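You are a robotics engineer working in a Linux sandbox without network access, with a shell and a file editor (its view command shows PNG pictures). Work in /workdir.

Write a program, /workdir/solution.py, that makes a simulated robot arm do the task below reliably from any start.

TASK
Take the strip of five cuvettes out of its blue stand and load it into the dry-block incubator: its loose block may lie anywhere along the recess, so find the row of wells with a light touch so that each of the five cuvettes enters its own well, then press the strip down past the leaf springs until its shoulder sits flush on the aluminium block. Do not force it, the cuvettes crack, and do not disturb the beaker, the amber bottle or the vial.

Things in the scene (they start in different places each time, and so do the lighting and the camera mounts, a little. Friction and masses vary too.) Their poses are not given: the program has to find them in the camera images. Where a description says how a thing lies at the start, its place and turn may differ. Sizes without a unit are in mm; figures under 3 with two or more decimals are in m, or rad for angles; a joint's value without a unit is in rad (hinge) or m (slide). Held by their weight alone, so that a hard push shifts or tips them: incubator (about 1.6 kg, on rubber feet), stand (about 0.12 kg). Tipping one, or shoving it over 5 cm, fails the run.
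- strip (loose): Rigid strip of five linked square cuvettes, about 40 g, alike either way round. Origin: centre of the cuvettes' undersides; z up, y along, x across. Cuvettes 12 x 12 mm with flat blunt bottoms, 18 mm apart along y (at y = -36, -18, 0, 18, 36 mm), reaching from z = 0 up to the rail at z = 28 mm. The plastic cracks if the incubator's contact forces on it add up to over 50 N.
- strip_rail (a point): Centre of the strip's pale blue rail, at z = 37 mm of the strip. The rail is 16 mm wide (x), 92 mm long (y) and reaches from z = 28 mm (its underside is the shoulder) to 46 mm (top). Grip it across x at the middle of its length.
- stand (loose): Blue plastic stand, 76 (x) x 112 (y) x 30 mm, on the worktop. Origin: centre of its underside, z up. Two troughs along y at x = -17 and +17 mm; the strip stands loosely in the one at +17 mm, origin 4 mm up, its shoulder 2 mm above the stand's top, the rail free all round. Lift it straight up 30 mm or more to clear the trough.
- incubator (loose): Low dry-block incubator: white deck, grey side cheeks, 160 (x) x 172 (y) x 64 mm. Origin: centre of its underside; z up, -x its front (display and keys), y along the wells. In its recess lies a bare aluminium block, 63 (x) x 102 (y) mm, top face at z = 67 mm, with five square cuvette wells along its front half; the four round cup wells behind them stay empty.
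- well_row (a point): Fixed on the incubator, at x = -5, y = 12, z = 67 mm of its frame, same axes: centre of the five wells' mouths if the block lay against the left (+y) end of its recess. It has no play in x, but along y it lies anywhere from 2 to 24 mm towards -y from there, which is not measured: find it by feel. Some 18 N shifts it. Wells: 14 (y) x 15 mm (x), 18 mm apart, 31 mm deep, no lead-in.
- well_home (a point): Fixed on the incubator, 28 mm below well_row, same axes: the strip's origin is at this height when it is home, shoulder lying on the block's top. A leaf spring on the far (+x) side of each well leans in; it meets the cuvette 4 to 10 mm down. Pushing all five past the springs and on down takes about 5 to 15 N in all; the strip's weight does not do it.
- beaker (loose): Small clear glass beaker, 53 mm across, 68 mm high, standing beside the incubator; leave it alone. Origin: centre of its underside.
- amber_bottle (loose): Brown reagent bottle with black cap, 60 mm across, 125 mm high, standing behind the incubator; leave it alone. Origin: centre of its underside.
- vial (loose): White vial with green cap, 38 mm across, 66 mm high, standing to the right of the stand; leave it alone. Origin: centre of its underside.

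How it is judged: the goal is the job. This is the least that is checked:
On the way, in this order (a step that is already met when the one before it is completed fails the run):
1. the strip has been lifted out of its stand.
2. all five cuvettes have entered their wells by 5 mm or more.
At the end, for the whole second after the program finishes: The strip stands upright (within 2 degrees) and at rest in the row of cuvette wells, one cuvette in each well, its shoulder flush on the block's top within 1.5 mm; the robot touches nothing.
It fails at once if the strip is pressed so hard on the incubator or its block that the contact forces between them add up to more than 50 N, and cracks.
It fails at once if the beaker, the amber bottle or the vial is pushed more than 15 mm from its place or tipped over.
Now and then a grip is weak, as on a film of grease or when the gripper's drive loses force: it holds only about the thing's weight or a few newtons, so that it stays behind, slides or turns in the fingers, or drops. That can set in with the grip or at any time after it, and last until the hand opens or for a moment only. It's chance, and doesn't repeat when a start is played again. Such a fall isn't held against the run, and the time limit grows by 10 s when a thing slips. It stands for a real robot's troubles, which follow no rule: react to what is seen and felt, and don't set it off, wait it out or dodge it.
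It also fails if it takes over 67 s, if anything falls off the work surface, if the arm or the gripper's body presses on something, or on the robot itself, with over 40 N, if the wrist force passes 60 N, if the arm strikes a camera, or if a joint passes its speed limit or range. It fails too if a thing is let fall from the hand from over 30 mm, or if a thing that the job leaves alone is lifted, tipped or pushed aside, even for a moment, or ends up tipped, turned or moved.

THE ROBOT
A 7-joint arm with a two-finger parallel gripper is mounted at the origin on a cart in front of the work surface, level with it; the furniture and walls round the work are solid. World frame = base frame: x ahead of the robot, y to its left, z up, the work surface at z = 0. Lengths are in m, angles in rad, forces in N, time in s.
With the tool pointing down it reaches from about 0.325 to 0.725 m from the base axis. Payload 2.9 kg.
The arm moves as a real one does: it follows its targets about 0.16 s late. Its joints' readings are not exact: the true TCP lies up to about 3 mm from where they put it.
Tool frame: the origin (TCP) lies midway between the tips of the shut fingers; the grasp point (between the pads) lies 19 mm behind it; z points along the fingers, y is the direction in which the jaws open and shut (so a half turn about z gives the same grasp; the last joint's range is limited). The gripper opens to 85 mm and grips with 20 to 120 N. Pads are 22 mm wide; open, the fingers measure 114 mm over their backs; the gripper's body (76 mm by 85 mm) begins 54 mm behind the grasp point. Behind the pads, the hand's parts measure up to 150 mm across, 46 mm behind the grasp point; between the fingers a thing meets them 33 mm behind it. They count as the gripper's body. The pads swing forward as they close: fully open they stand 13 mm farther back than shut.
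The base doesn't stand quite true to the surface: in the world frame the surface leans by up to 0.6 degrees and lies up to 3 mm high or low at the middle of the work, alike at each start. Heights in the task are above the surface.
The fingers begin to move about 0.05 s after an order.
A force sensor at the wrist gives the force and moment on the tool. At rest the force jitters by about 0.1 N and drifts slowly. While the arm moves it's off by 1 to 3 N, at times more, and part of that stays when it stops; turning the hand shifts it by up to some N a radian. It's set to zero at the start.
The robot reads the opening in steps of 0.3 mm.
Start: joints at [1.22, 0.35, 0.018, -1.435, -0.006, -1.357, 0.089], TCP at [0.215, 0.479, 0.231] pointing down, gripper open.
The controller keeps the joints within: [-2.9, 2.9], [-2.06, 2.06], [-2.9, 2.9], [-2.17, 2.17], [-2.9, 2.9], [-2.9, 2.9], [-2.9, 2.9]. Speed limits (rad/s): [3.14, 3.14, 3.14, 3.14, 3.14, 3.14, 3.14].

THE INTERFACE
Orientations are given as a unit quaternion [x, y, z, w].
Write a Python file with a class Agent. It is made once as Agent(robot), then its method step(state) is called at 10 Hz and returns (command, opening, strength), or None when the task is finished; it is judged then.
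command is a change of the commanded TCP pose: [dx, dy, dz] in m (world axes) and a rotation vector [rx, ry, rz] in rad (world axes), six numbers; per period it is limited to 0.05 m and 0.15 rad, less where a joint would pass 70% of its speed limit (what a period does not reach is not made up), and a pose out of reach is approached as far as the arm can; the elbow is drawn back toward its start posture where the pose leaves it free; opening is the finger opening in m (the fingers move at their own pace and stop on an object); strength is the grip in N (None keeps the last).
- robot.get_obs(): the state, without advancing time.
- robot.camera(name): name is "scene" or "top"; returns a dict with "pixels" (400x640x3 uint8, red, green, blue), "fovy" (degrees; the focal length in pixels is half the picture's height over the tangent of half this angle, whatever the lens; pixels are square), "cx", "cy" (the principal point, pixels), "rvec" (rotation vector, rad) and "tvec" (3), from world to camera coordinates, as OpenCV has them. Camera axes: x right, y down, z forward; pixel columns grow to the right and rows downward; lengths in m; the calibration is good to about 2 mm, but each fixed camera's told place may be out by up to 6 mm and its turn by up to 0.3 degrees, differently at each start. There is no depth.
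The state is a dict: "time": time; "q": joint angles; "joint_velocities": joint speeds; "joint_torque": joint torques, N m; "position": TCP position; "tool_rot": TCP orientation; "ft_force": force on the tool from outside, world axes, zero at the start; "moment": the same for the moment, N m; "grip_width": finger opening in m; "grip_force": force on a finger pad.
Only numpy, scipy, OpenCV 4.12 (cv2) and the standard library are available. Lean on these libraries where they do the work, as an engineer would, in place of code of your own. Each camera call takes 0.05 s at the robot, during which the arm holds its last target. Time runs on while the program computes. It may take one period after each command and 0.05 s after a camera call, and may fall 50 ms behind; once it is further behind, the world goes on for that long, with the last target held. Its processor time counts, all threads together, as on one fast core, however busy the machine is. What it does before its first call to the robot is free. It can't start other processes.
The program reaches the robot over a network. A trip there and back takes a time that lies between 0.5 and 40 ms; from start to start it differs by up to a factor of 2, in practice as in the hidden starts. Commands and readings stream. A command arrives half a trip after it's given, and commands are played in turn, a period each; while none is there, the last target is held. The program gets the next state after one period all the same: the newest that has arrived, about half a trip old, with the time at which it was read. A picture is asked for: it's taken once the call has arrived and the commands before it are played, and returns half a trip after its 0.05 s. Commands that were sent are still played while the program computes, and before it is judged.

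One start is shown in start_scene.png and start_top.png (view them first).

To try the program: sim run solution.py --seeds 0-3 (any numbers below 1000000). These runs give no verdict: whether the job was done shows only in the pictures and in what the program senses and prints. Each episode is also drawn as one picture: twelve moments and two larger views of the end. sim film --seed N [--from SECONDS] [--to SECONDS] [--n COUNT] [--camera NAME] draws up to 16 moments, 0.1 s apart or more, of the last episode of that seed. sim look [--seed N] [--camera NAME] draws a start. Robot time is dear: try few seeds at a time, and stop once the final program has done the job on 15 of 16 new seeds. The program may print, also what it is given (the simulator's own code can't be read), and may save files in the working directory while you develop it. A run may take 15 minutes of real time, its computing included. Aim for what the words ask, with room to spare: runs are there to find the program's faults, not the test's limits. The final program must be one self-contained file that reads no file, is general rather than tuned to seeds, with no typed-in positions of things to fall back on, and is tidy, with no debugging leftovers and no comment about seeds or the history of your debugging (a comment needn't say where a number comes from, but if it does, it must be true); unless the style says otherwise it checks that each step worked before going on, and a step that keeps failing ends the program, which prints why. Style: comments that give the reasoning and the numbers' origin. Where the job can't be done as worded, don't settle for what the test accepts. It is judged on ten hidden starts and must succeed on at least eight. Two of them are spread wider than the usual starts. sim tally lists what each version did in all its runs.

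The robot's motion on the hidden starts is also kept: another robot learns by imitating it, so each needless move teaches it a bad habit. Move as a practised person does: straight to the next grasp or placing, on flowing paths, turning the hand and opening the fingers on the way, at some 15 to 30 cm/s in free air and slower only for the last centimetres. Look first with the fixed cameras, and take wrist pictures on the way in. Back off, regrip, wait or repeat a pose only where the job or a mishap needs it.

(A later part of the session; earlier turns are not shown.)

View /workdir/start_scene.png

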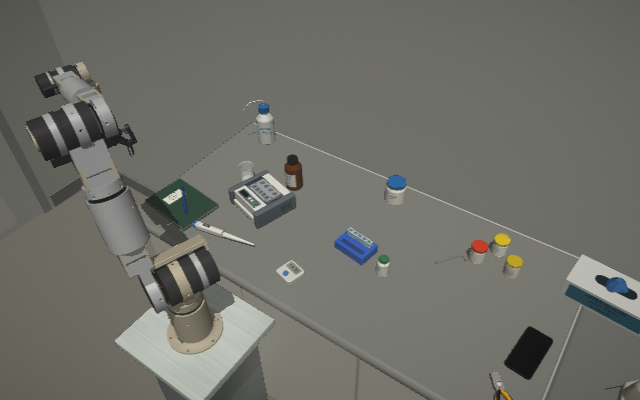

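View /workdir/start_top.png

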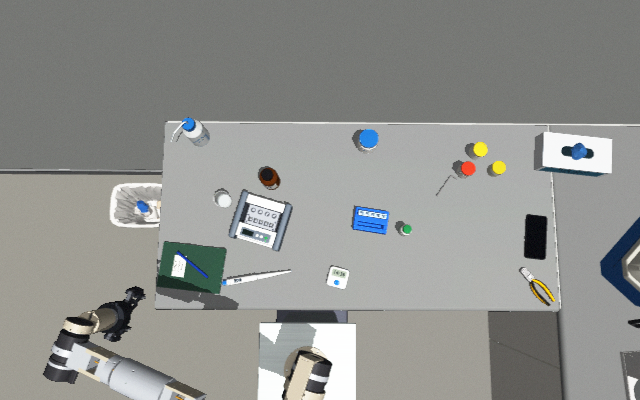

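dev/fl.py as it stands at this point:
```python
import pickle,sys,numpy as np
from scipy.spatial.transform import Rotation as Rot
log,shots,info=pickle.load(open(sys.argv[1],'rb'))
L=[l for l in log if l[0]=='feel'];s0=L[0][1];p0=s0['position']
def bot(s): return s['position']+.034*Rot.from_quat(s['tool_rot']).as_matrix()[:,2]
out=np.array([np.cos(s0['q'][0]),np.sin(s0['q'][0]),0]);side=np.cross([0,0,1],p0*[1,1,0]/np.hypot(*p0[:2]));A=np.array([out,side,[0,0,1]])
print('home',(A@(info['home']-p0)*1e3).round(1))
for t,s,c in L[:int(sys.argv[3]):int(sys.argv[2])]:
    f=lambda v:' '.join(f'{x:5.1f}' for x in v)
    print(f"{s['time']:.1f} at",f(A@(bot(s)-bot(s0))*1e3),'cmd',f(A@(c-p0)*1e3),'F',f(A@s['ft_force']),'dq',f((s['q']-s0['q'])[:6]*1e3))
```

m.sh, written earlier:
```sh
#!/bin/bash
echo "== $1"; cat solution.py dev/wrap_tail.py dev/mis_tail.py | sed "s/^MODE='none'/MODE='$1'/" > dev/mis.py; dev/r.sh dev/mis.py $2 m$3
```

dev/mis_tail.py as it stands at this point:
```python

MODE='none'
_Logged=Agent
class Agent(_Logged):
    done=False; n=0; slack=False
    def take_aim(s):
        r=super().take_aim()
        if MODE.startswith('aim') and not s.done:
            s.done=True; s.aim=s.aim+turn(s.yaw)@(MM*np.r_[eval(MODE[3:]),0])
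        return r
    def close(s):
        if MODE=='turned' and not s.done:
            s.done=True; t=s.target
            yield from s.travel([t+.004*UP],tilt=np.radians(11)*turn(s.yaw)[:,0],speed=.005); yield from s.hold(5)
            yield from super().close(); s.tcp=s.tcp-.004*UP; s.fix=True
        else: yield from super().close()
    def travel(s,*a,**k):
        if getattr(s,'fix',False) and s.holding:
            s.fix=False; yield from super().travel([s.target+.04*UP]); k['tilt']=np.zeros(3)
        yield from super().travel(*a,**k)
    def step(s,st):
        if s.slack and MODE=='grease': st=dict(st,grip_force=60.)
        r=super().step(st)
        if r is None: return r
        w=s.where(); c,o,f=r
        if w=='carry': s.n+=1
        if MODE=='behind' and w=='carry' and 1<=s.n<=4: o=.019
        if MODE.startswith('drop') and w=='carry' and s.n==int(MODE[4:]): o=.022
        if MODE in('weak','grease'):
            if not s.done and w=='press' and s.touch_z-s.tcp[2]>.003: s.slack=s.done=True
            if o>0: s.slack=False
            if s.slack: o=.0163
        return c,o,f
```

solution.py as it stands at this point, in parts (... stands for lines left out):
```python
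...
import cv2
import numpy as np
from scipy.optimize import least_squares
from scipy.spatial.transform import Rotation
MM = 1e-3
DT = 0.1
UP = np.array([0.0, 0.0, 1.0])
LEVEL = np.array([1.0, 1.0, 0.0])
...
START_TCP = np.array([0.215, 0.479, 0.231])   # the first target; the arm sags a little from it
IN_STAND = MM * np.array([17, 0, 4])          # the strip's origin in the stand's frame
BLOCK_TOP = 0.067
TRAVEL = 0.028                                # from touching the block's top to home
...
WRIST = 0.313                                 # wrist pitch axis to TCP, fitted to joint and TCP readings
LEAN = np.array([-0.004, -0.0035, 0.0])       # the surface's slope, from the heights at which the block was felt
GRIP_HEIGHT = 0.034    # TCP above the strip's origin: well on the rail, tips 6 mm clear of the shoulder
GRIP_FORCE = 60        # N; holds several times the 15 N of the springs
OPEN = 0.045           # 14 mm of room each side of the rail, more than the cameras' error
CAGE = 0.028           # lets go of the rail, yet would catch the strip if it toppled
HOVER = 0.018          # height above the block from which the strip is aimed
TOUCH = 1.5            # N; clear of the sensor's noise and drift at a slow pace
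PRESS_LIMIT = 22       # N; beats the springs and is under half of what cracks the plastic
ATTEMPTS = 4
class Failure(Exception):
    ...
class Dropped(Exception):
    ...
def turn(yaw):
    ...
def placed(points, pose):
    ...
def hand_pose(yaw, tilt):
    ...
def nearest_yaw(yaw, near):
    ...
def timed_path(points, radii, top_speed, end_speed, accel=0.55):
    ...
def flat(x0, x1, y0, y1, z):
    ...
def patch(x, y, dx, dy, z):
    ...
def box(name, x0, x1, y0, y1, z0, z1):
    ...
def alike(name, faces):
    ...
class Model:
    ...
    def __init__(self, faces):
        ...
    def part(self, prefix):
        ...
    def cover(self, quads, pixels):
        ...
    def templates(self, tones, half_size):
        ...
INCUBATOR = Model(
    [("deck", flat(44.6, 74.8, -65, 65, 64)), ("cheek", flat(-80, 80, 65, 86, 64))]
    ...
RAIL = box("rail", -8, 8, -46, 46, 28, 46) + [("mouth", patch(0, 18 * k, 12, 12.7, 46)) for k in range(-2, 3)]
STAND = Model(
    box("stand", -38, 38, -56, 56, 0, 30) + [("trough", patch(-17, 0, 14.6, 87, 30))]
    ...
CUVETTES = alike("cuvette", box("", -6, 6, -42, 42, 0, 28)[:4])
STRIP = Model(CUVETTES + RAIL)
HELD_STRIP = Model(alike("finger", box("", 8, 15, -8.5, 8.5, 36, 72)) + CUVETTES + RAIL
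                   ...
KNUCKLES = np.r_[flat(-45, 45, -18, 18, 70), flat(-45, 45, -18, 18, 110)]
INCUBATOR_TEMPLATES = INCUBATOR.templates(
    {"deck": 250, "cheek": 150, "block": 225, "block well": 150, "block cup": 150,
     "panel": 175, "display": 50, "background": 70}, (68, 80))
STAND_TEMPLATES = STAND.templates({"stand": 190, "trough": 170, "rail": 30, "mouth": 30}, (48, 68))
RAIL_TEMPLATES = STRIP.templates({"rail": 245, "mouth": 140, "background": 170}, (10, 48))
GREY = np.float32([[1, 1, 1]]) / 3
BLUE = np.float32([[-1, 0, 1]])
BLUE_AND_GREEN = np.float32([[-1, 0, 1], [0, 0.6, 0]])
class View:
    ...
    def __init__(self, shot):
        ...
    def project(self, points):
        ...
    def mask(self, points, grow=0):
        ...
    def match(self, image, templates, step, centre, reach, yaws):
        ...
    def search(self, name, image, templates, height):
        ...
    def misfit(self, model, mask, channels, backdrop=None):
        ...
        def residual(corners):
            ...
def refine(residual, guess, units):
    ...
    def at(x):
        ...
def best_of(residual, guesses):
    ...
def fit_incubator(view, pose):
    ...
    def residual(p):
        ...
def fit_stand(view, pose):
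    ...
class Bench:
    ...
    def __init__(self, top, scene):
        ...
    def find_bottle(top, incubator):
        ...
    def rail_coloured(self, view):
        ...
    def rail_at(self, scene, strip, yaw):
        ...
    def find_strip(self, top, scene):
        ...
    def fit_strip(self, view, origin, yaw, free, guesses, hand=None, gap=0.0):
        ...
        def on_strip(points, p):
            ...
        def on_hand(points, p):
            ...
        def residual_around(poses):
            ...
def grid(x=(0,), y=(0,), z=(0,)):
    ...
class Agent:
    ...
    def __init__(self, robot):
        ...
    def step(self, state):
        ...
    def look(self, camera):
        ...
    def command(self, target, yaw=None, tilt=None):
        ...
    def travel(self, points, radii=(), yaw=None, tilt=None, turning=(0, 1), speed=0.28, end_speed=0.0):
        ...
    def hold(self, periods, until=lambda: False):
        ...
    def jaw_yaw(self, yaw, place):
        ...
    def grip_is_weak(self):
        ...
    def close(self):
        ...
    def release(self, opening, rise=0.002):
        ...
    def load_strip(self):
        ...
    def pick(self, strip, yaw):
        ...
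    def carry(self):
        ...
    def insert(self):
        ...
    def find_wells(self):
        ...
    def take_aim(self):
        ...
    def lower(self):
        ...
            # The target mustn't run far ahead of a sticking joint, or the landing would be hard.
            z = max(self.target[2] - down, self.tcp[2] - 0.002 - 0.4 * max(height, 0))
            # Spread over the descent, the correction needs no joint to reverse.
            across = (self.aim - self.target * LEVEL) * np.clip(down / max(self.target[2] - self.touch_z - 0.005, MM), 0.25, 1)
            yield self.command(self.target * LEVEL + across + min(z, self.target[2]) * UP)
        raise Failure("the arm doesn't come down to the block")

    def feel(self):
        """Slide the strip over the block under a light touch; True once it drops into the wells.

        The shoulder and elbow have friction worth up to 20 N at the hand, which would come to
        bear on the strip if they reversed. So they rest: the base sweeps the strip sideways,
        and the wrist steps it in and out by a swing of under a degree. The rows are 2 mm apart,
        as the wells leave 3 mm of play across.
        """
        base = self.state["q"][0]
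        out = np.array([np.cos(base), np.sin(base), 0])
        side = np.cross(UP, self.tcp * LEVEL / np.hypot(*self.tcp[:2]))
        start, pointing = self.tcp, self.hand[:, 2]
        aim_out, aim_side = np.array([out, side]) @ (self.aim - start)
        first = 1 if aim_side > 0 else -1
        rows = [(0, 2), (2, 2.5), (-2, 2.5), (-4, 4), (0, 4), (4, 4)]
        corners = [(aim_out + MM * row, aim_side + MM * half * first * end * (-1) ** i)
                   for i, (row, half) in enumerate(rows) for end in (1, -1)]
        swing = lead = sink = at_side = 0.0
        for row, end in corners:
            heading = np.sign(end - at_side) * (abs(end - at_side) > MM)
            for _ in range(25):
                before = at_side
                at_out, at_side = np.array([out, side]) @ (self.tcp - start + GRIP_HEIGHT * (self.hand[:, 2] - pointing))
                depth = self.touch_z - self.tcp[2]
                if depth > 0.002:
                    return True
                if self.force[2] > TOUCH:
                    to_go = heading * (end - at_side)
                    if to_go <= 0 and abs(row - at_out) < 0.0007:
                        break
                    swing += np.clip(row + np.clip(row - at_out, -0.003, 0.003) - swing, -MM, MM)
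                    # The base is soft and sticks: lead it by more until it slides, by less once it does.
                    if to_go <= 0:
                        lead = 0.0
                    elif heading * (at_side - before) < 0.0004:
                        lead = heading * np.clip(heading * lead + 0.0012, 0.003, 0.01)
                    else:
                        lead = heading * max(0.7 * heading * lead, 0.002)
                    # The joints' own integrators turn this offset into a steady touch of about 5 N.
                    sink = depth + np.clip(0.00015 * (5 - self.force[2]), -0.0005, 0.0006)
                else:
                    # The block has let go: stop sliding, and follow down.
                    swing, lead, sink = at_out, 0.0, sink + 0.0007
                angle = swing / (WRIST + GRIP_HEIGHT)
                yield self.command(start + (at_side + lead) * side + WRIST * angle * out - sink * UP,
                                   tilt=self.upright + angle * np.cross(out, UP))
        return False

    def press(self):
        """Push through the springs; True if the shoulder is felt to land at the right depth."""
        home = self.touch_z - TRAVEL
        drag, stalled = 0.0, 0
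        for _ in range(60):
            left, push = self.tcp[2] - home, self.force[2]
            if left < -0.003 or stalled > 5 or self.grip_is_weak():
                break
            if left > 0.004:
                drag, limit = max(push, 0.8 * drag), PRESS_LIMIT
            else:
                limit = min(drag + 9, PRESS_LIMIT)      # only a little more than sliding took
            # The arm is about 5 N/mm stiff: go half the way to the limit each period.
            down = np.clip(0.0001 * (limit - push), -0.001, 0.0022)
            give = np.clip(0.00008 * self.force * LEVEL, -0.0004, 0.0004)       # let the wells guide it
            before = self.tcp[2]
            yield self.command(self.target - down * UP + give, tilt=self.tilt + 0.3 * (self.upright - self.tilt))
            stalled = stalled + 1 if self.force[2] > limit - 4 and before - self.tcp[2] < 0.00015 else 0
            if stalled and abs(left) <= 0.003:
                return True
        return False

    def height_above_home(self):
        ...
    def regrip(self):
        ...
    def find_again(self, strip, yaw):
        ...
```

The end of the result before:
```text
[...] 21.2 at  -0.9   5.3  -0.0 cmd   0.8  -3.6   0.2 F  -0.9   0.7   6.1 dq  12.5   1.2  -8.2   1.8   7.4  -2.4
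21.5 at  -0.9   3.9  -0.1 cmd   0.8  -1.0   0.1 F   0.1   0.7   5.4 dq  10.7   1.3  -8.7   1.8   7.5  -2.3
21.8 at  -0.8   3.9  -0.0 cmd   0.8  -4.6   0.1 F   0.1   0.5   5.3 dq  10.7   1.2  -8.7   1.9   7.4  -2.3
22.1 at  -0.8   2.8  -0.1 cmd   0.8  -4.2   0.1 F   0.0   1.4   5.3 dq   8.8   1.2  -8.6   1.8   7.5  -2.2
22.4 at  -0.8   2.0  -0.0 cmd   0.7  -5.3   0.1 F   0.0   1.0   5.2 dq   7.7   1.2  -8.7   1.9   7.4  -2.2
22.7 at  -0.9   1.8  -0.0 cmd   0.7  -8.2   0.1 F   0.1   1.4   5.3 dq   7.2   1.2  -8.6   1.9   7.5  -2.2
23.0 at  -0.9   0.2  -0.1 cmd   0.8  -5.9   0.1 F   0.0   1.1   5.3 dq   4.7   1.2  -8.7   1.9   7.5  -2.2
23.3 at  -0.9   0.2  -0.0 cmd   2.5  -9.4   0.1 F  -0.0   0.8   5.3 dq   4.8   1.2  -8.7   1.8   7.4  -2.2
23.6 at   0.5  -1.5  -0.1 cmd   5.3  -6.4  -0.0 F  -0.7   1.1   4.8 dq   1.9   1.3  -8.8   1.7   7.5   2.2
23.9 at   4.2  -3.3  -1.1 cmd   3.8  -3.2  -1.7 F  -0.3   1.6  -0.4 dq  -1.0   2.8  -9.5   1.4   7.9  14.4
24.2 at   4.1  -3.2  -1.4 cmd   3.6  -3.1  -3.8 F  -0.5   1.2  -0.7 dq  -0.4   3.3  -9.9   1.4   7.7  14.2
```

```bash
cd /workdir; python3 - <<'E'
s=open('solution.py').read()
a=s.index("    def feel(self):");b=s.index("    def press(self):")
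s=s[:a]+'''    def feel(self):
        """Slide the strip over the block in a widening spiral; True once it drops into the wells.

        The big joints have friction worth up to 20 N at the hand, which would come to bear on
        the strip whenever they reversed. So they rest, and the wrist swings the strip, by under
        a degree. The turns lie 1.5 mm apart, less than the 2 mm of play that the wells leave.
        """
        start, pointing = self.tcp, self.hand[:, 2]
        centre = (self.aim - start) * LEVEL
        first = np.arctan2(centre[1], centre[0])

        def spiral(n):      # a turn in 16 periods
            angle = first + 2 * np.pi * n / 16
            return centre + MM * (0.8 + 1.5 * n / 16) * np.array([np.cos(angle), np.sin(angle), 0])

        n, sink = 0, 0.0
        for _ in range(70):
            at = (self.tcp - start + GRIP_HEIGHT * (self.hand[:, 2] - pointing)) * LEVEL
            depth = self.touch_z - self.tcp[2]
            if depth > 0.002:
                return True
            if n > 44 or self.force[2] > 18:
                break
            if self.force[2] > TOUCH:
                n += 1
                # Friction holds the strip back, so the target runs ahead by the error that is left.
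                swing = spiral(n + 1) + np.clip(1.3 * (spiral(n) - at), -0.004, 0.004)
                # The joints' own integrators turn this offset into a touch of about 4 N.
                sink = depth + np.clip(0.0002 * (4 - self.force[2]), -0.0015, 0.0006)
            else:
                # The block has let go: stop sliding, and follow down.
                swing, sink = at, max(sink, depth) + 0.0007
            angle = swing / (WRIST + GRIP_HEIGHT)
            yield self.command(start + WRIST * angle - sink * UP, tilt=self.upright + np.cross(angle, UP))
        return False

'''+s[b:]
open('solution.py','w').write(s)
E
dev/m.sh 'aim(3,0)' 13 a; dev/m.sh 'aim(-2.5,2.5)' 14 b;  dev/m.sh 'aim(0,-2.5)' 15 c; python3 dev/fl.py data/ma13.pkl 1 60; python3 dev/fl.py data/mb14.pkl 1 60
```

```text
== aim(3,0)
seed 13: ran (14.39 s, 0.18 s of it while the program computed)
  peaks (forces smoothed over 0.04 s; joint_speed as a share of its limit): {'wrist_N': 11.71, 'joint_speed': 0.32}
    aim [-2.4 -1.4] pitch 0.5
    lower False [-0.4  0.6]
    pressed True home-aim [-0.9  0. ] dz -0.5
    proud 0.3
    The strip is home.
    pick:37 close:3 carry:27 lower:19 feel:11 press:17 release:3 insert:9 end:1 gripF 59.8
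1 run
== aim(-2.5,2.5)
seed 14: ran (18.02 s, 0.17 s of it while the program computed)
  peaks (forces smoothed over 0.04 s; joint_speed as a share of its limit): {'wrist_N': 13.9, 'joint_speed': 0.28}
    The fingers don't hold the strip; looking for it.
    aim [-1.2 -1.3] pitch -0.5
    lower False [-0.1 -0.1]
    pressed True home-aim [-1.7 -1.4] dz 0.6
    proud 0.4
    The strip is home.
    pick:42 close:3 carry:5 find_again:2 pick:8 close:3 carry:26 lower:13 feel:32 press:16 release:3 insert:9 end:1 gripF 2.1
1 run
== aim(0,-2.5)
seed 15: ran (13.13 s, 0.17 s of it while the program computed)
  peaks (forces smoothed over 0.04 s; joint_speed as a share of its limit): {'wrist_N': 15.38, 'joint_speed': 0.3}
    aim [-0.   1.1] pitch -0.5
    lower False [-0.2  0.2]
    pressed True home-aim [-1.7 -2.3] dz -0.2
    proud 0.3
    The strip is home.
    pick:36 close:3 carry:23 lower:15 feel:9 press:16 release:3 insert:9 end:1 gripF 62.5
1 run
home [ -3.2   1.5 -28. ]
9.0 at   0.0   0.0   0.0 cmd   1.0  -3.1  -0.1 F   0.3   0.2   3.5 dq   0.0   0.0   0.0   0.0   0.0   0.0
9.1 at  -0.0  -0.0  -0.1 cmd   1.7  -2.7   0.1 F   0.1   0.8   4.8 dq  -0.3  -0.1   0.8  -0.5  -0.9   0.2
9.2 at  -0.1   0.1  -0.2 cmd   2.3  -2.0  -0.4 F  -0.5   0.1   3.1 dq   1.7   0.1   0.8  -1.0  -4.7   0.4
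9.3 at   0.0   0.2  -0.4 cmd   2.4  -1.3  -0.7 F  -2.0  -0.3   2.3 dq   3.4   0.1   0.7  -1.6  -7.6   1.1
9.4 at   0.2   0.1  -0.4 cmd   2.0  -0.2  -0.5 F  -3.7   0.6   3.6 dq   3.1   0.1   0.7  -2.0  -7.5   2.2
9.5 at   0.4   0.3  -0.6 cmd   1.2   0.5  -0.4 F  -5.2  -0.4   4.6 dq   3.2   0.0   1.1  -2.4  -7.8   3.1
9.6 at   0.4   0.3  -0.8 cmd   0.2   1.1  -0.7 F  -5.4   0.4   4.5 dq   1.3   0.1   3.1  -2.6  -7.5   3.1
9.7 at   0.1   0.1  -1.4 cmd   0.1   0.1  -2.1 F  -4.0   0.8   0.3 dq  -1.2   0.3   5.4  -3.6  -7.2   3.4
9.8 at   0.1   0.2  -1.5 cmd  -0.7   1.5  -2.0 F  -5.0   0.3   1.5 dq  -2.7   0.2   7.2  -3.7  -7.3   3.2
9.9 at   0.0   0.1  -1.8 cmd   0.0   0.1  -2.7 F  -3.5   0.0   0.9 dq  -3.5   0.3   8.1  -4.1  -7.5   3.5
10.0 at  -0.1   0.2  -2.0 cmd  -0.1   0.1  -3.4 F  -3.1   0.1   0.9 dq  -4.5   0.3   9.3  -4.4  -7.4   3.6
home [  1.3  -3.7 -28.1]
10.6 at   0.0   0.0   0.0 cmd  -0.2   2.2  -0.2 F  -0.2   0.2   2.9 dq   0.0   0.0   0.0   0.0   0.0   0.0
10.7 at   0.0   0.0  -0.0 cmd  -1.0   2.0   0.1 F  -0.0  -0.2   4.5 dq   0.5   0.1  -0.9   0.2   0.7   0.1
10.8 at  -0.1   0.4  -0.1 cmd  -1.7   1.2   0.3 F   0.1  -1.1   5.3 dq   0.3   0.1  -1.2   0.2   2.8   0.2
10.9 at  -0.1   1.0  -0.0 cmd  -2.2  -0.3   0.6 F   0.4  -1.0   6.6 dq   0.3  -0.0  -1.2   0.4   4.6   0.2
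11.0 at  -0.1   1.0  -0.0 cmd  -2.4  -1.3   0.5 F   0.4   0.1   6.6 dq   0.5  -0.0  -1.9   0.3   5.5   0.4
11.1 at  -0.1   0.9  -0.0 cmd  -2.1  -2.3   0.4 F   0.9   0.4   5.6 dq   1.8   0.0  -3.4   0.3   5.5   0.5
11.2 at  -0.6   0.7  -0.0 cmd  -0.9  -3.0   0.1 F   1.1   0.5   4.4 dq   3.2   0.1  -5.2   0.2   5.6  -0.5
11.3 at  -1.7   0.3   0.0 cmd   1.4  -3.3  -0.0 F   0.7   0.6   3.6 dq   4.7   0.1  -7.3   0.2   5.7  -3.1
11.4 at  -1.9  -0.4  -0.0 cmd   2.9  -2.6   0.0 F  -0.0   1.2   3.9 dq   6.7   0.5  -9.4   0.1   3.1  -3.5
11.5 at  -1.8  -0.6   0.0 cmd   4.2  -2.1   0.2 F  -0.2  -0.1   4.4 dq   9.9   0.9 -11.3   0.2   0.0  -3.5
11.6 at  -0.6  -0.5  -0.0 cmd   3.9  -1.3   0.3 F  -0.5   0.5   5.5 dq  11.0   1.1 -12.3   0.1  -0.6   0.2
11.7 at   0.8  -0.6  -0.0 cmd   3.1   0.1   0.3 F  -0.8   0.1   5.3 dq  10.9   1.1 -12.7   0.1  -0.6   4.5
11.8 at   1.3  -0.5  -0.1 cmd   2.7   1.6   0.2 F  -0.9   0.1   4.8 dq  11.0   1.1 -12.7   0.1  -0.6   6.0
11.9 at   1.4  -0.6  -0.0 cmd   2.3   3.3   0.2 F  -0.6   0.1   4.6 dq  11.0   1.1 -12.7   0.1  -0.6   6.0
12.0 at   1.3  -0.5  -0.1 cmd   1.2   4.6   0.4 F   0.1   0.3   6.2 dq   9.3   1.0 -12.7   0.4   2.9   6.2
12.1 at   1.3  -0.3  -0.1 cmd  -0.3   5.4   0.8 F   0.1   0.1   8.3 dq   7.7   0.8 -12.7   0.5   6.6   6.4
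12.2 at   1.3  -0.2  -0.1 cmd  -2.2   5.5   0.8 F   0.1   0.6   8.1 dq   4.8   0.9 -11.5   1.2  10.3   5.8
12.3 at   1.2  -0.0  -0.1 cmd  -3.9   4.7   0.6 F   1.1  -0.9   7.0 dq   3.5   1.0 -10.7   1.7  12.2   4.9
12.4 at  -0.3   0.6  -0.0 cmd  -3.9   2.7   0.6 F   1.4  -0.6   7.0 dq   3.1   0.9 -10.1   2.2  14.2   0.2
12.5 at  -1.9   0.8  -0.0 cmd  -3.1   0.6   0.6 F   1.7  -0.2   7.0 dq   3.2   1.0 -10.0   2.4  15.3  -4.4
12.6 at  -2.6   0.8  -0.0 cmd  -2.5  -1.6   0.7 F   1.7   0.2   7.1 dq   3.3   0.9 -10.0   2.4  15.3  -6.6
12.7 at  -2.7   0.8  -0.0 cmd  -1.7  -3.8   0.6 F   1.6   0.9   6.5 dq   3.9   0.9 -10.8   2.3  15.4  -6.6
12.8 at  -2.9   0.3   0.0 cmd  -0.1  -5.0   0.0 F   0.6   1.0   3.7 dq   7.6   1.2 -13.6   2.1  11.7  -6.9
12.9 at  -2.9   0.0  -0.0 cmd   2.1  -5.9   0.0 F   0.2   0.9   3.9 dq  13.0   1.9 -16.9   2.0   6.4  -6.8
13.0 at  -2.8  -0.2  -0.0 cmd   4.4  -5.9   0.2 F  -0.5   2.3   4.8 dq  17.0   2.5 -19.4   2.0   2.5  -6.6
13.1 at  -1.2  -3.0   0.0 cmd   5.0  -1.9   0.4 F  -0.3   1.2   5.5 dq  16.8   2.9 -22.2   2.0  -1.1  -1.8
13.2 at   0.8  -4.1   0.0 cmd   4.8   1.1   0.4 F  -0.8   0.8   5.2 dq  16.8   3.1 -23.7   2.0  -2.6   4.0
13.3 at   2.2  -4.0  -0.1 cmd   4.4   3.4  -0.1 F  -0.9  -0.1   3.7 dq  16.7   3.3 -23.7   1.9  -2.7   8.3
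13.4 at   2.9  -2.2  -1.0 cmd   2.6  -2.0  -1.7 F  -0.1  -0.3  -1.3 dq  14.3   3.7 -21.7   1.5   3.8  11.8
13.5 at   3.0  -1.3  -1.1 cmd   2.7  -1.1  -2.4 F   0.4  -0.1  -0.7 dq   9.9   3.6 -18.6   2.1   9.5  11.8
13.6 at   3.0  -3.5  -1.1 cmd   2.7  -3.2  -3.1 F  -0.3   1.8  -0.0 dq   5.4   3.5 -18.2   2.2  10.7  11.6
13.7 at   3.1  -2.9  -1.8 cmd   2.8  -2.6  -3.8 F   0.2  -0.1  -0.7 dq   6.5   4.6 -18.3   2.1  10.4  12.4
```

```bash
cd /workdir; python3 - <<'E'
s=open('solution.py').read()
s=s.replace('''        first = np.arctan2(centre[1], centre[0])
''','''        first = np.arctan2(centre[1], centre[0])
        side = np.cross(UP, start * LEVEL / np.hypot(*start[:2]))
''')
s=s.replace('''(spiral(n) - at), -0.004, 0.004)
''','''(spiral(n) - at), -0.004, 0.004)
                swing += 0.5 * side * (side @ swing)        # sideways the arm is softer
''')
open('solution.py','w').write(s)
m=open('dev/mis_tail.py').read()
m=m.replace("""        if MODE.startswith('aim') and""","""        if MODE=='top' and not s.done and not s.slack: s.aim=s.aim+turn(s.yaw)@[0,.003,0]
        if MODE.startswith('aim') and""")
m=m.replace("if s.slack and MODE=='grease'","if s.slack and MODE in('grease','top')")
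m=m.replace("if MODE in('weak','grease'):","""if MODE=='droplow' and w=='lower' and not s.done: s.done=True; o=.022
        if MODE=='top' and not s.done and w=='feel': s.slack=s.done=True
        if MODE in('weak','grease','top'):""")
open('dev/mis_tail.py','w').write(m)
E
dev/m.sh drop8 20 h; dev/m.sh drop12 21 i; dev/m.sh drop19 22 j; dev/m.sh droplow 23 k; dev/m.sh top 24 l; dev/m.sh weak 25 m; ls -t pics | head -6
```

```text
== drop8
seed 20: ran (10.7 s, 0.25 s of it while the program computed)
  peaks (forces smoothed over 0.04 s; joint_speed as a share of its limit): {'wrist_N': 11.0, 'joint_speed': 0.32}
    The fingers don't hold the strip; looking for it.
    Stopped at 9.2 s: the strip has fallen on its side, where the fingers can't take it across the rail.
    pick:40 close:3 carry:10 find_again:36 end:1 gripF 0.0
1 run
== drop12
seed 21: ran (10.71 s, 0.26 s of it while the program computed)
  peaks (forces smoothed over 0.04 s; joint_speed as a share of its limit): {'wrist_N': 13.48, 'joint_speed': 0.35}
    The fingers don't hold the strip; looking for it.
    Stopped at 9.2 s: the strip has fallen on its side, where the fingers can't take it across the rail.
    pick:39 close:3 carry:14 find_again:33 end:1 gripF 0.0
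1 run
== drop19
seed 22: ran (10.88 s, 0.22 s of it while the program computed)
  peaks (forces smoothed over 0.04 s; joint_speed as a share of its limit): {'wrist_N': 10.01, 'joint_speed': 0.24}
    The fingers don't hold the strip; looking for it.
    Stopped at 9.4 s: the strip has fallen on its side, where the fingers can't take it across the rail.
    pick:40 close:3 carry:21 find_again:27 end:1 gripF 0.0
1 run
== droplow
seed 23: stopped at 4.51 s: the program stopped with an error, or used up its computing time (4.51 s, 0.17 s of it while the program computed)
  peaks (forces smoothed over 0.04 s; joint_speed as a share of its limit): {'wrist_N': 2.59, 'joint_speed': 0.32}
    Traceback (most recent call last):
      File "/workdir/dev/mis.py", line 825, in step
        if MODE.startswith('drop') and w=='carry' and s.n==int(MODE[4:]): o=.022
                                                           ~~~^^^^^^^^^^
    ValueError: invalid literal for int() with base 10: 'low'
1 run
== top
seed 24: ran (17.67 s, 0.18 s of it while the program computed)
  peaks (forces smoothed over 0.04 s; joint_speed as a share of its limit): {'wrist_N': 13.13, 'joint_speed': 0.33}
    aim [8.8 2.8] pitch -0.9
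    lower False [0.2 0. ]
    pressed False home-aim [-0.9  1.6] dz -3.1
    The strip slips or sticks short of home; gripping anew.
    aim [ 7.  -4.9] pitch -1.4
    lower True [0.8 0.6]
    pressed True home-aim [-1.8 -7.3] dz -2.4
    proud 0.2
    The strip is home.
    pick:37 close:3 carry:26 lower:18 feel:7 press:16 regrip:1 release:3 regrip:10 close:2 lower:5 press:18 release:3 insert:9 end:1 gripF 60.0
1 run
== weak
seed 25: ran (15.27 s, 0.23 s of it while the program computed)
  peaks (forces smoothed over 0.04 s; joint_speed as a share of its limit): {'wrist_N': 17.19, 'joint_speed': 0.26}
    aim [5.2 0.3] pitch 0.8
    lower False [1.  0.4]
    pressed False home-aim [-0.7 -0.9] dz 22.2
    The strip slips or sticks short of home; gripping anew.
    pressed True home-aim [-0.8 -0.8] dz 0.3
    proud 0.5
    The strip is home.
    pick:36 close:3 carry:24 lower:17 feel:7 press:3 regrip:1 release:3 regrip:11 close:2 press:13 release:5 insert:9 end:1 gripF 60.2
1 run
film_48_25.png
film_47_24.png
film_46_23.png
film_45_22.png
film_44_21.png
film_43_20.png
```

```bash
cd /workdir; cat > dev/t7.py <<'E'
import sys;sys.path.insert(0,'.')
from solution import *
import pickle
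rows=[]
for f in sys.argv[1:]:
    log,shots,info=pickle.load(open(f,'rb'));b=Bench(View(shots[0]['shot']),View(shots[1]['shot']))
    sh=[s for s in shots if s['tag']=='find_again'][-2:];r=[]
    c=(b.wells+b.strip)/2
    for s in sh:
        v=View(s['shot']);u=v.project(c).astype(int);im=v.rgb.copy()
        r.append(im[u[1]-55:u[1]+55,u[0]-85:u[0]+85,::-1])
    rows.append(np.hstack(r))
cv2.imwrite('/tmp/a.png',cv2.resize(np.vstack(rows).astype(np.uint8),None,fx=4.5,fy=4.5,interpolation=cv2.INTER_CUBIC))
E
python3 dev/t7.py data/mf18.pkl data/mh20.pkl data/mi21.pkl data/mj22.pkl
```

View /tmp/a.png

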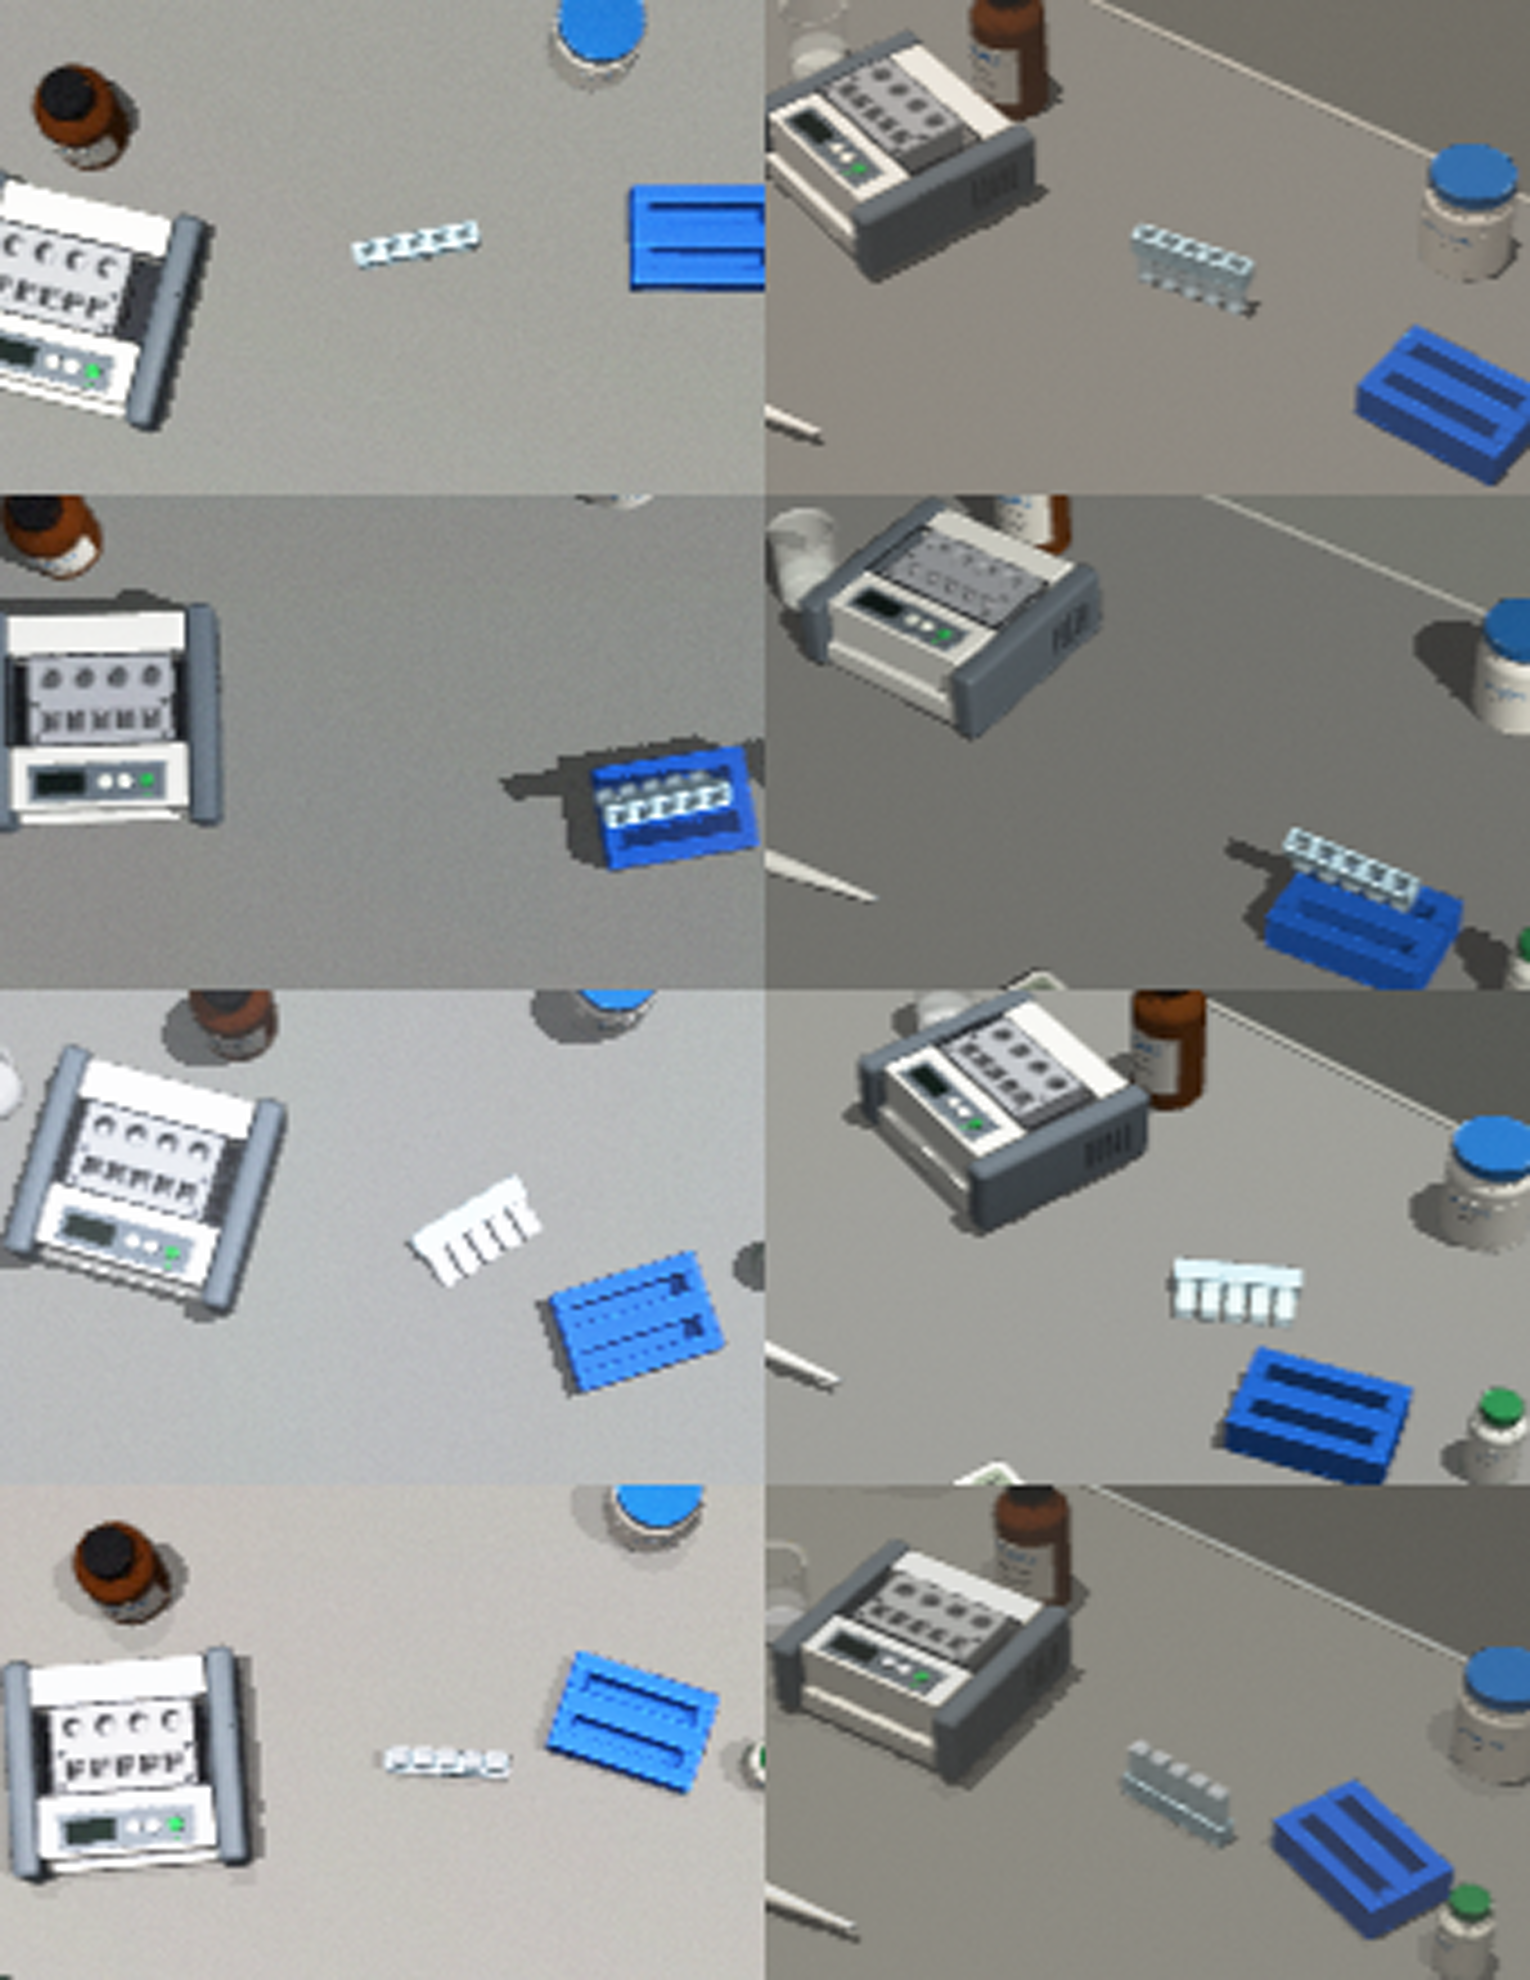

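```bash
cd /workdir; cat > dev/t8.py <<'E'
import sys;sys.path.insert(0,'.')
from solution import *
import pickle,glob,solution
np.set_printoptions(precision=1,suppress=True,linewidth=200,floatmode='fixed')
def starts():
    seen=set()
    for f in sorted(glob.glob('data/*.pkl')):
        d=pickle.load(open(f,'rb'))
        if isinstance(d,dict): t,s=d['top'],d['scene']
        elif isinstance(d[1],list): t,s=d[1][0]['shot'],d[1][1]['shot']
        else: continue
        k=tuple(t['tvec'].round(5))
        if k not in seen: seen.add(k); yield f,View(t),View(s)
if __name__=='__main__':
  om=View.match;last=[]
  def m(*a):
    r=om(*a);last.append(round(r[0],2));return r
  View.match=m
  for f,t,s in starts():
    last.clear();b=Bench(t,s);sc=list(last);last.clear()
    rail=np.array([c for _,c in RAIL])@turn(b.strip_yaw).T+b.strip+b.disparity/2
    i,w=fit_incubator(t,t.search('',cv2.transform(t.rgb,GREY),INCUBATOR_TEMPLATES,.064));i2,w2=fit_incubator(s,i+b.disparity);last.clear()
    ds=((w2-np.r_[i2[:2],0])@turn(i2[2])-(w-np.r_[i[:2],0])@turn(i[2]))[1]*1e3
    try: p,y=b.find_strip(t,s); r=(p-b.strip)*1e3,np.degrees(y-b.strip_yaw).round(1)
    except Failure as e: r=(str(e)[:30],)
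    print(f[5:-4],sc,'dslide %.1f'%ds,'frac %.2f'%b.rail_coloured(s)[s.mask(rail)].mean(),last,*r,None if b.bottle is None else (b.bottle-b.wells)@turn(b.wells_yaw)*1e3)
  for f in 'mf18 mh20 mi21 mj22'.split():
    log,shots,info=pickle.load(open(f'data/{f}.pkl','rb'));b=Bench(View(shots[0]['shot']),View(shots[1]['shot']));last.clear()
    sh=[View(s['shot']) for s in shots if s['tag']=='find_again'][-2:]
    try: r=b.find_strip(*sh);r=r[0]*1e3,np.degrees(r[1])
    except Failure as e: r=e
    print(f,last,r,b.strip*1e3)
E
python3 dev/t8.py
```

```text
b4 [0.86, 0.87, 0.84, 0.94, 0.96] dslide 0.5 frac 0.68 [0.49, 0.44, 0.25, 0.22] the strip has fallen on its si [136.2  32.6  23.0]
b5 [0.71, 0.71, 0.82, 0.89, 0.95] dslide 0.1 frac 0.19 [] the strip has fallen and can't [135.8  -9.6  23.0]
b6 [0.73, 0.72, 0.74, 0.88, 0.92] dslide 0.3 frac 0.70 [0.67, 0.64, 0.24, 0.24] [-5.2  4.1 40.6] -1.4 [133.8 -67.1  23.0]
b7 [0.84, 0.86, 0.88, 0.98, 0.97] dslide -0.3 frac 0.54 [0.43, 0.53, 0.27, 0.24] [-3.4  4.6 40.2] -0.1 [139.1  46.7  23.0]
b8 [0.78, 0.76, 0.76, 0.92, 0.95] dslide -0.0 frac 0.31 [] the strip has fallen and can't [127.5 -40.1  23.0]
b9 [0.8, 0.84, 0.82, 0.87, 0.9] dslide -0.2 frac 0.63 [0.69, 0.63, 0.51, 0.25] [-7.1  2.3 32.4] 1.2 [133.9 -35.4  23.0]
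c10 [0.92, 0.92, 0.85, 0.91, 0.95] dslide 0.9 frac 0.17 [] the strip has fallen and can't [133.5 -43.7  23.0]
c11 [0.74, 0.82, 0.84, 0.85, 0.94] dslide -0.1 frac 0.49 [0.5, 0.4, 0.17, 0.17] [-3.5  2.4 24.4] -0.0 [138.0  11.5  23.0]
c12 [0.88, 0.86, 0.89, 0.91, 0.94] dslide -0.4 frac 0.70 [0.65, 0.61, 0.29, 0.24] [-6.9  4.5 42.9] -0.7 [132.9  -9.0  23.0]
ma13 [0.78, 0.8, 0.84, 0.89, 0.93] dslide -0.4 frac 0.69 [0.54, 0.37, 0.31, 0.25] [-7.5  1.6 40.5] -1.4 [136.7  -0.9  23.0]
mb14 [0.93, 0.92, 0.83, 0.92, 0.91] dslide 0.8 frac 0.71 [0.71, 0.64, 0.23, 0.21] [ 1.7 -0.5 -3.1] 1.3 [127.4 -33.7  23.0]
mc15 [0.82, 0.87, 0.86, 0.92, 0.95] dslide -0.2 frac 0.65 [0.64, 0.62, 0.25, 0.21] [-2.4  1.7 39.2] 1.2 [136.9 -22.6  23.0]
md16 [0.78, 0.88, 0.86, 0.9, 0.95] dslide 0.3 frac 0.61 [0.41, 0.37, 0.32, 0.21] the strip has fallen on its si [135.9   1.5  23.0]
me17 [0.74, 0.83, 0.87, 0.92, 0.93] dslide 0.5 frac 0.37 [0.67, 0.61, 0.34, 0.3] [-6.3  3.8 41.3] -0.4 [132.2   4.4  23.0]
mf18 [0.77, 0.74, 0.74, 0.9, 0.9] dslide 0.3 frac 0.57 [0.71, 0.62, 0.23, 0.22] [ 1.7  0.4 -2.7] 1.1 [126.9   3.8  23.0]
mg19 [0.83, 0.87, 0.89, 0.9, 0.93] dslide -0.3 frac 0.69 [0.59, 0.57, 0.25, 0.24] [ 1.4 -1.5 -2.8] -1.6 [141.6  -4.8  23.0]
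mh20 [0.93, 0.91, 0.83, 0.86, 0.89] dslide 1.6 frac 0.71 [0.45, 0.4, 0.2, 0.18] the strip has fallen on its si [132.2  19.8  23.0]
mi21 [0.86, 0.9, 0.84, 0.87, 0.95] dslide 0.1 frac 0.70 [0.61, 0.27, 0.23, 0.2] [-3.7  5.1 38.2] -0.3 [139.4 -52.1  23.0]
mj22 [0.77, 0.89, 0.88, 0.86, 0.93] dslide -0.2 frac 0.58 [0.66, 0.67, 0.38, 0.24] [-7.9  3.3 50.6] 0.1 [142.0 -15.1  23.0]
ml24 [0.87, 0.85, 0.88, 0.95, 0.96] dslide 0.2 frac 0.27 [0.32, 0.37, 0.3, 0.28] the strip has fallen on its si [138.4 -44.3  23.0]
mm25 [0.69, 0.73, 0.76, 0.87, 0.92] dslide 0.3 frac 0.68 [0.38, 0.31, 0.19, 0.23] the strip has fallen on its si [140.3  19.5  23.0]
s0 [0.86, 0.87, 0.86, 0.93, 0.94] dslide 0.8 frac 0.56 [0.56, 0.45, 0.23, 0.19] [ -6.6 -14.0  44.2] 1.0 [130.4 -31.8  23.0]
s1 [0.82, 0.85, 0.79, 0.9, 0.93] dslide -0.1 frac 0.73 [0.49, 0.45, 0.21, 0.21] the strip has fallen on its si [131.9  18.5  23.0]
s2 [0.89, 0.91, 0.86, 0.94, 0.95] dslide 0.1 frac 0.56 [0.4, 0.25, 0.21, 0.24] the strip has fallen on its si [139.2  37.9  23.0]
s3 [0.76, 0.75, 0.82, 0.94, 0.94] dslide 0.3 frac 0.76 [0.54, 0.51, 0.36, 0.31] [-7.2  3.8 42.4] -0.5 [137.1 -16.2  23.0]
mf18 [0.59, 0.32, 0.24, 0.27] (array([605.0, -58.2,   0.0]), np.float64(9.0)) [ 628.9 -278.7    4.0]
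mh20 [0.28, 0.36, 0.36, 0.22] the strip has fallen on its side, where the fingers can't take it across the rail [ 516.7 -233.7    4.0]
mi21 [0.32, 0.24, 0.24, 0.25] the strip has fallen on its side, where the fingers can't take it across the rail [ 524.5 -213.4    4.0]
mj22 [0.29, 0.22, 0.29, 0.27] the strip has fallen on its side, where the fingers can't take it across the rail [ 609.8 -195.7    4.0]
```

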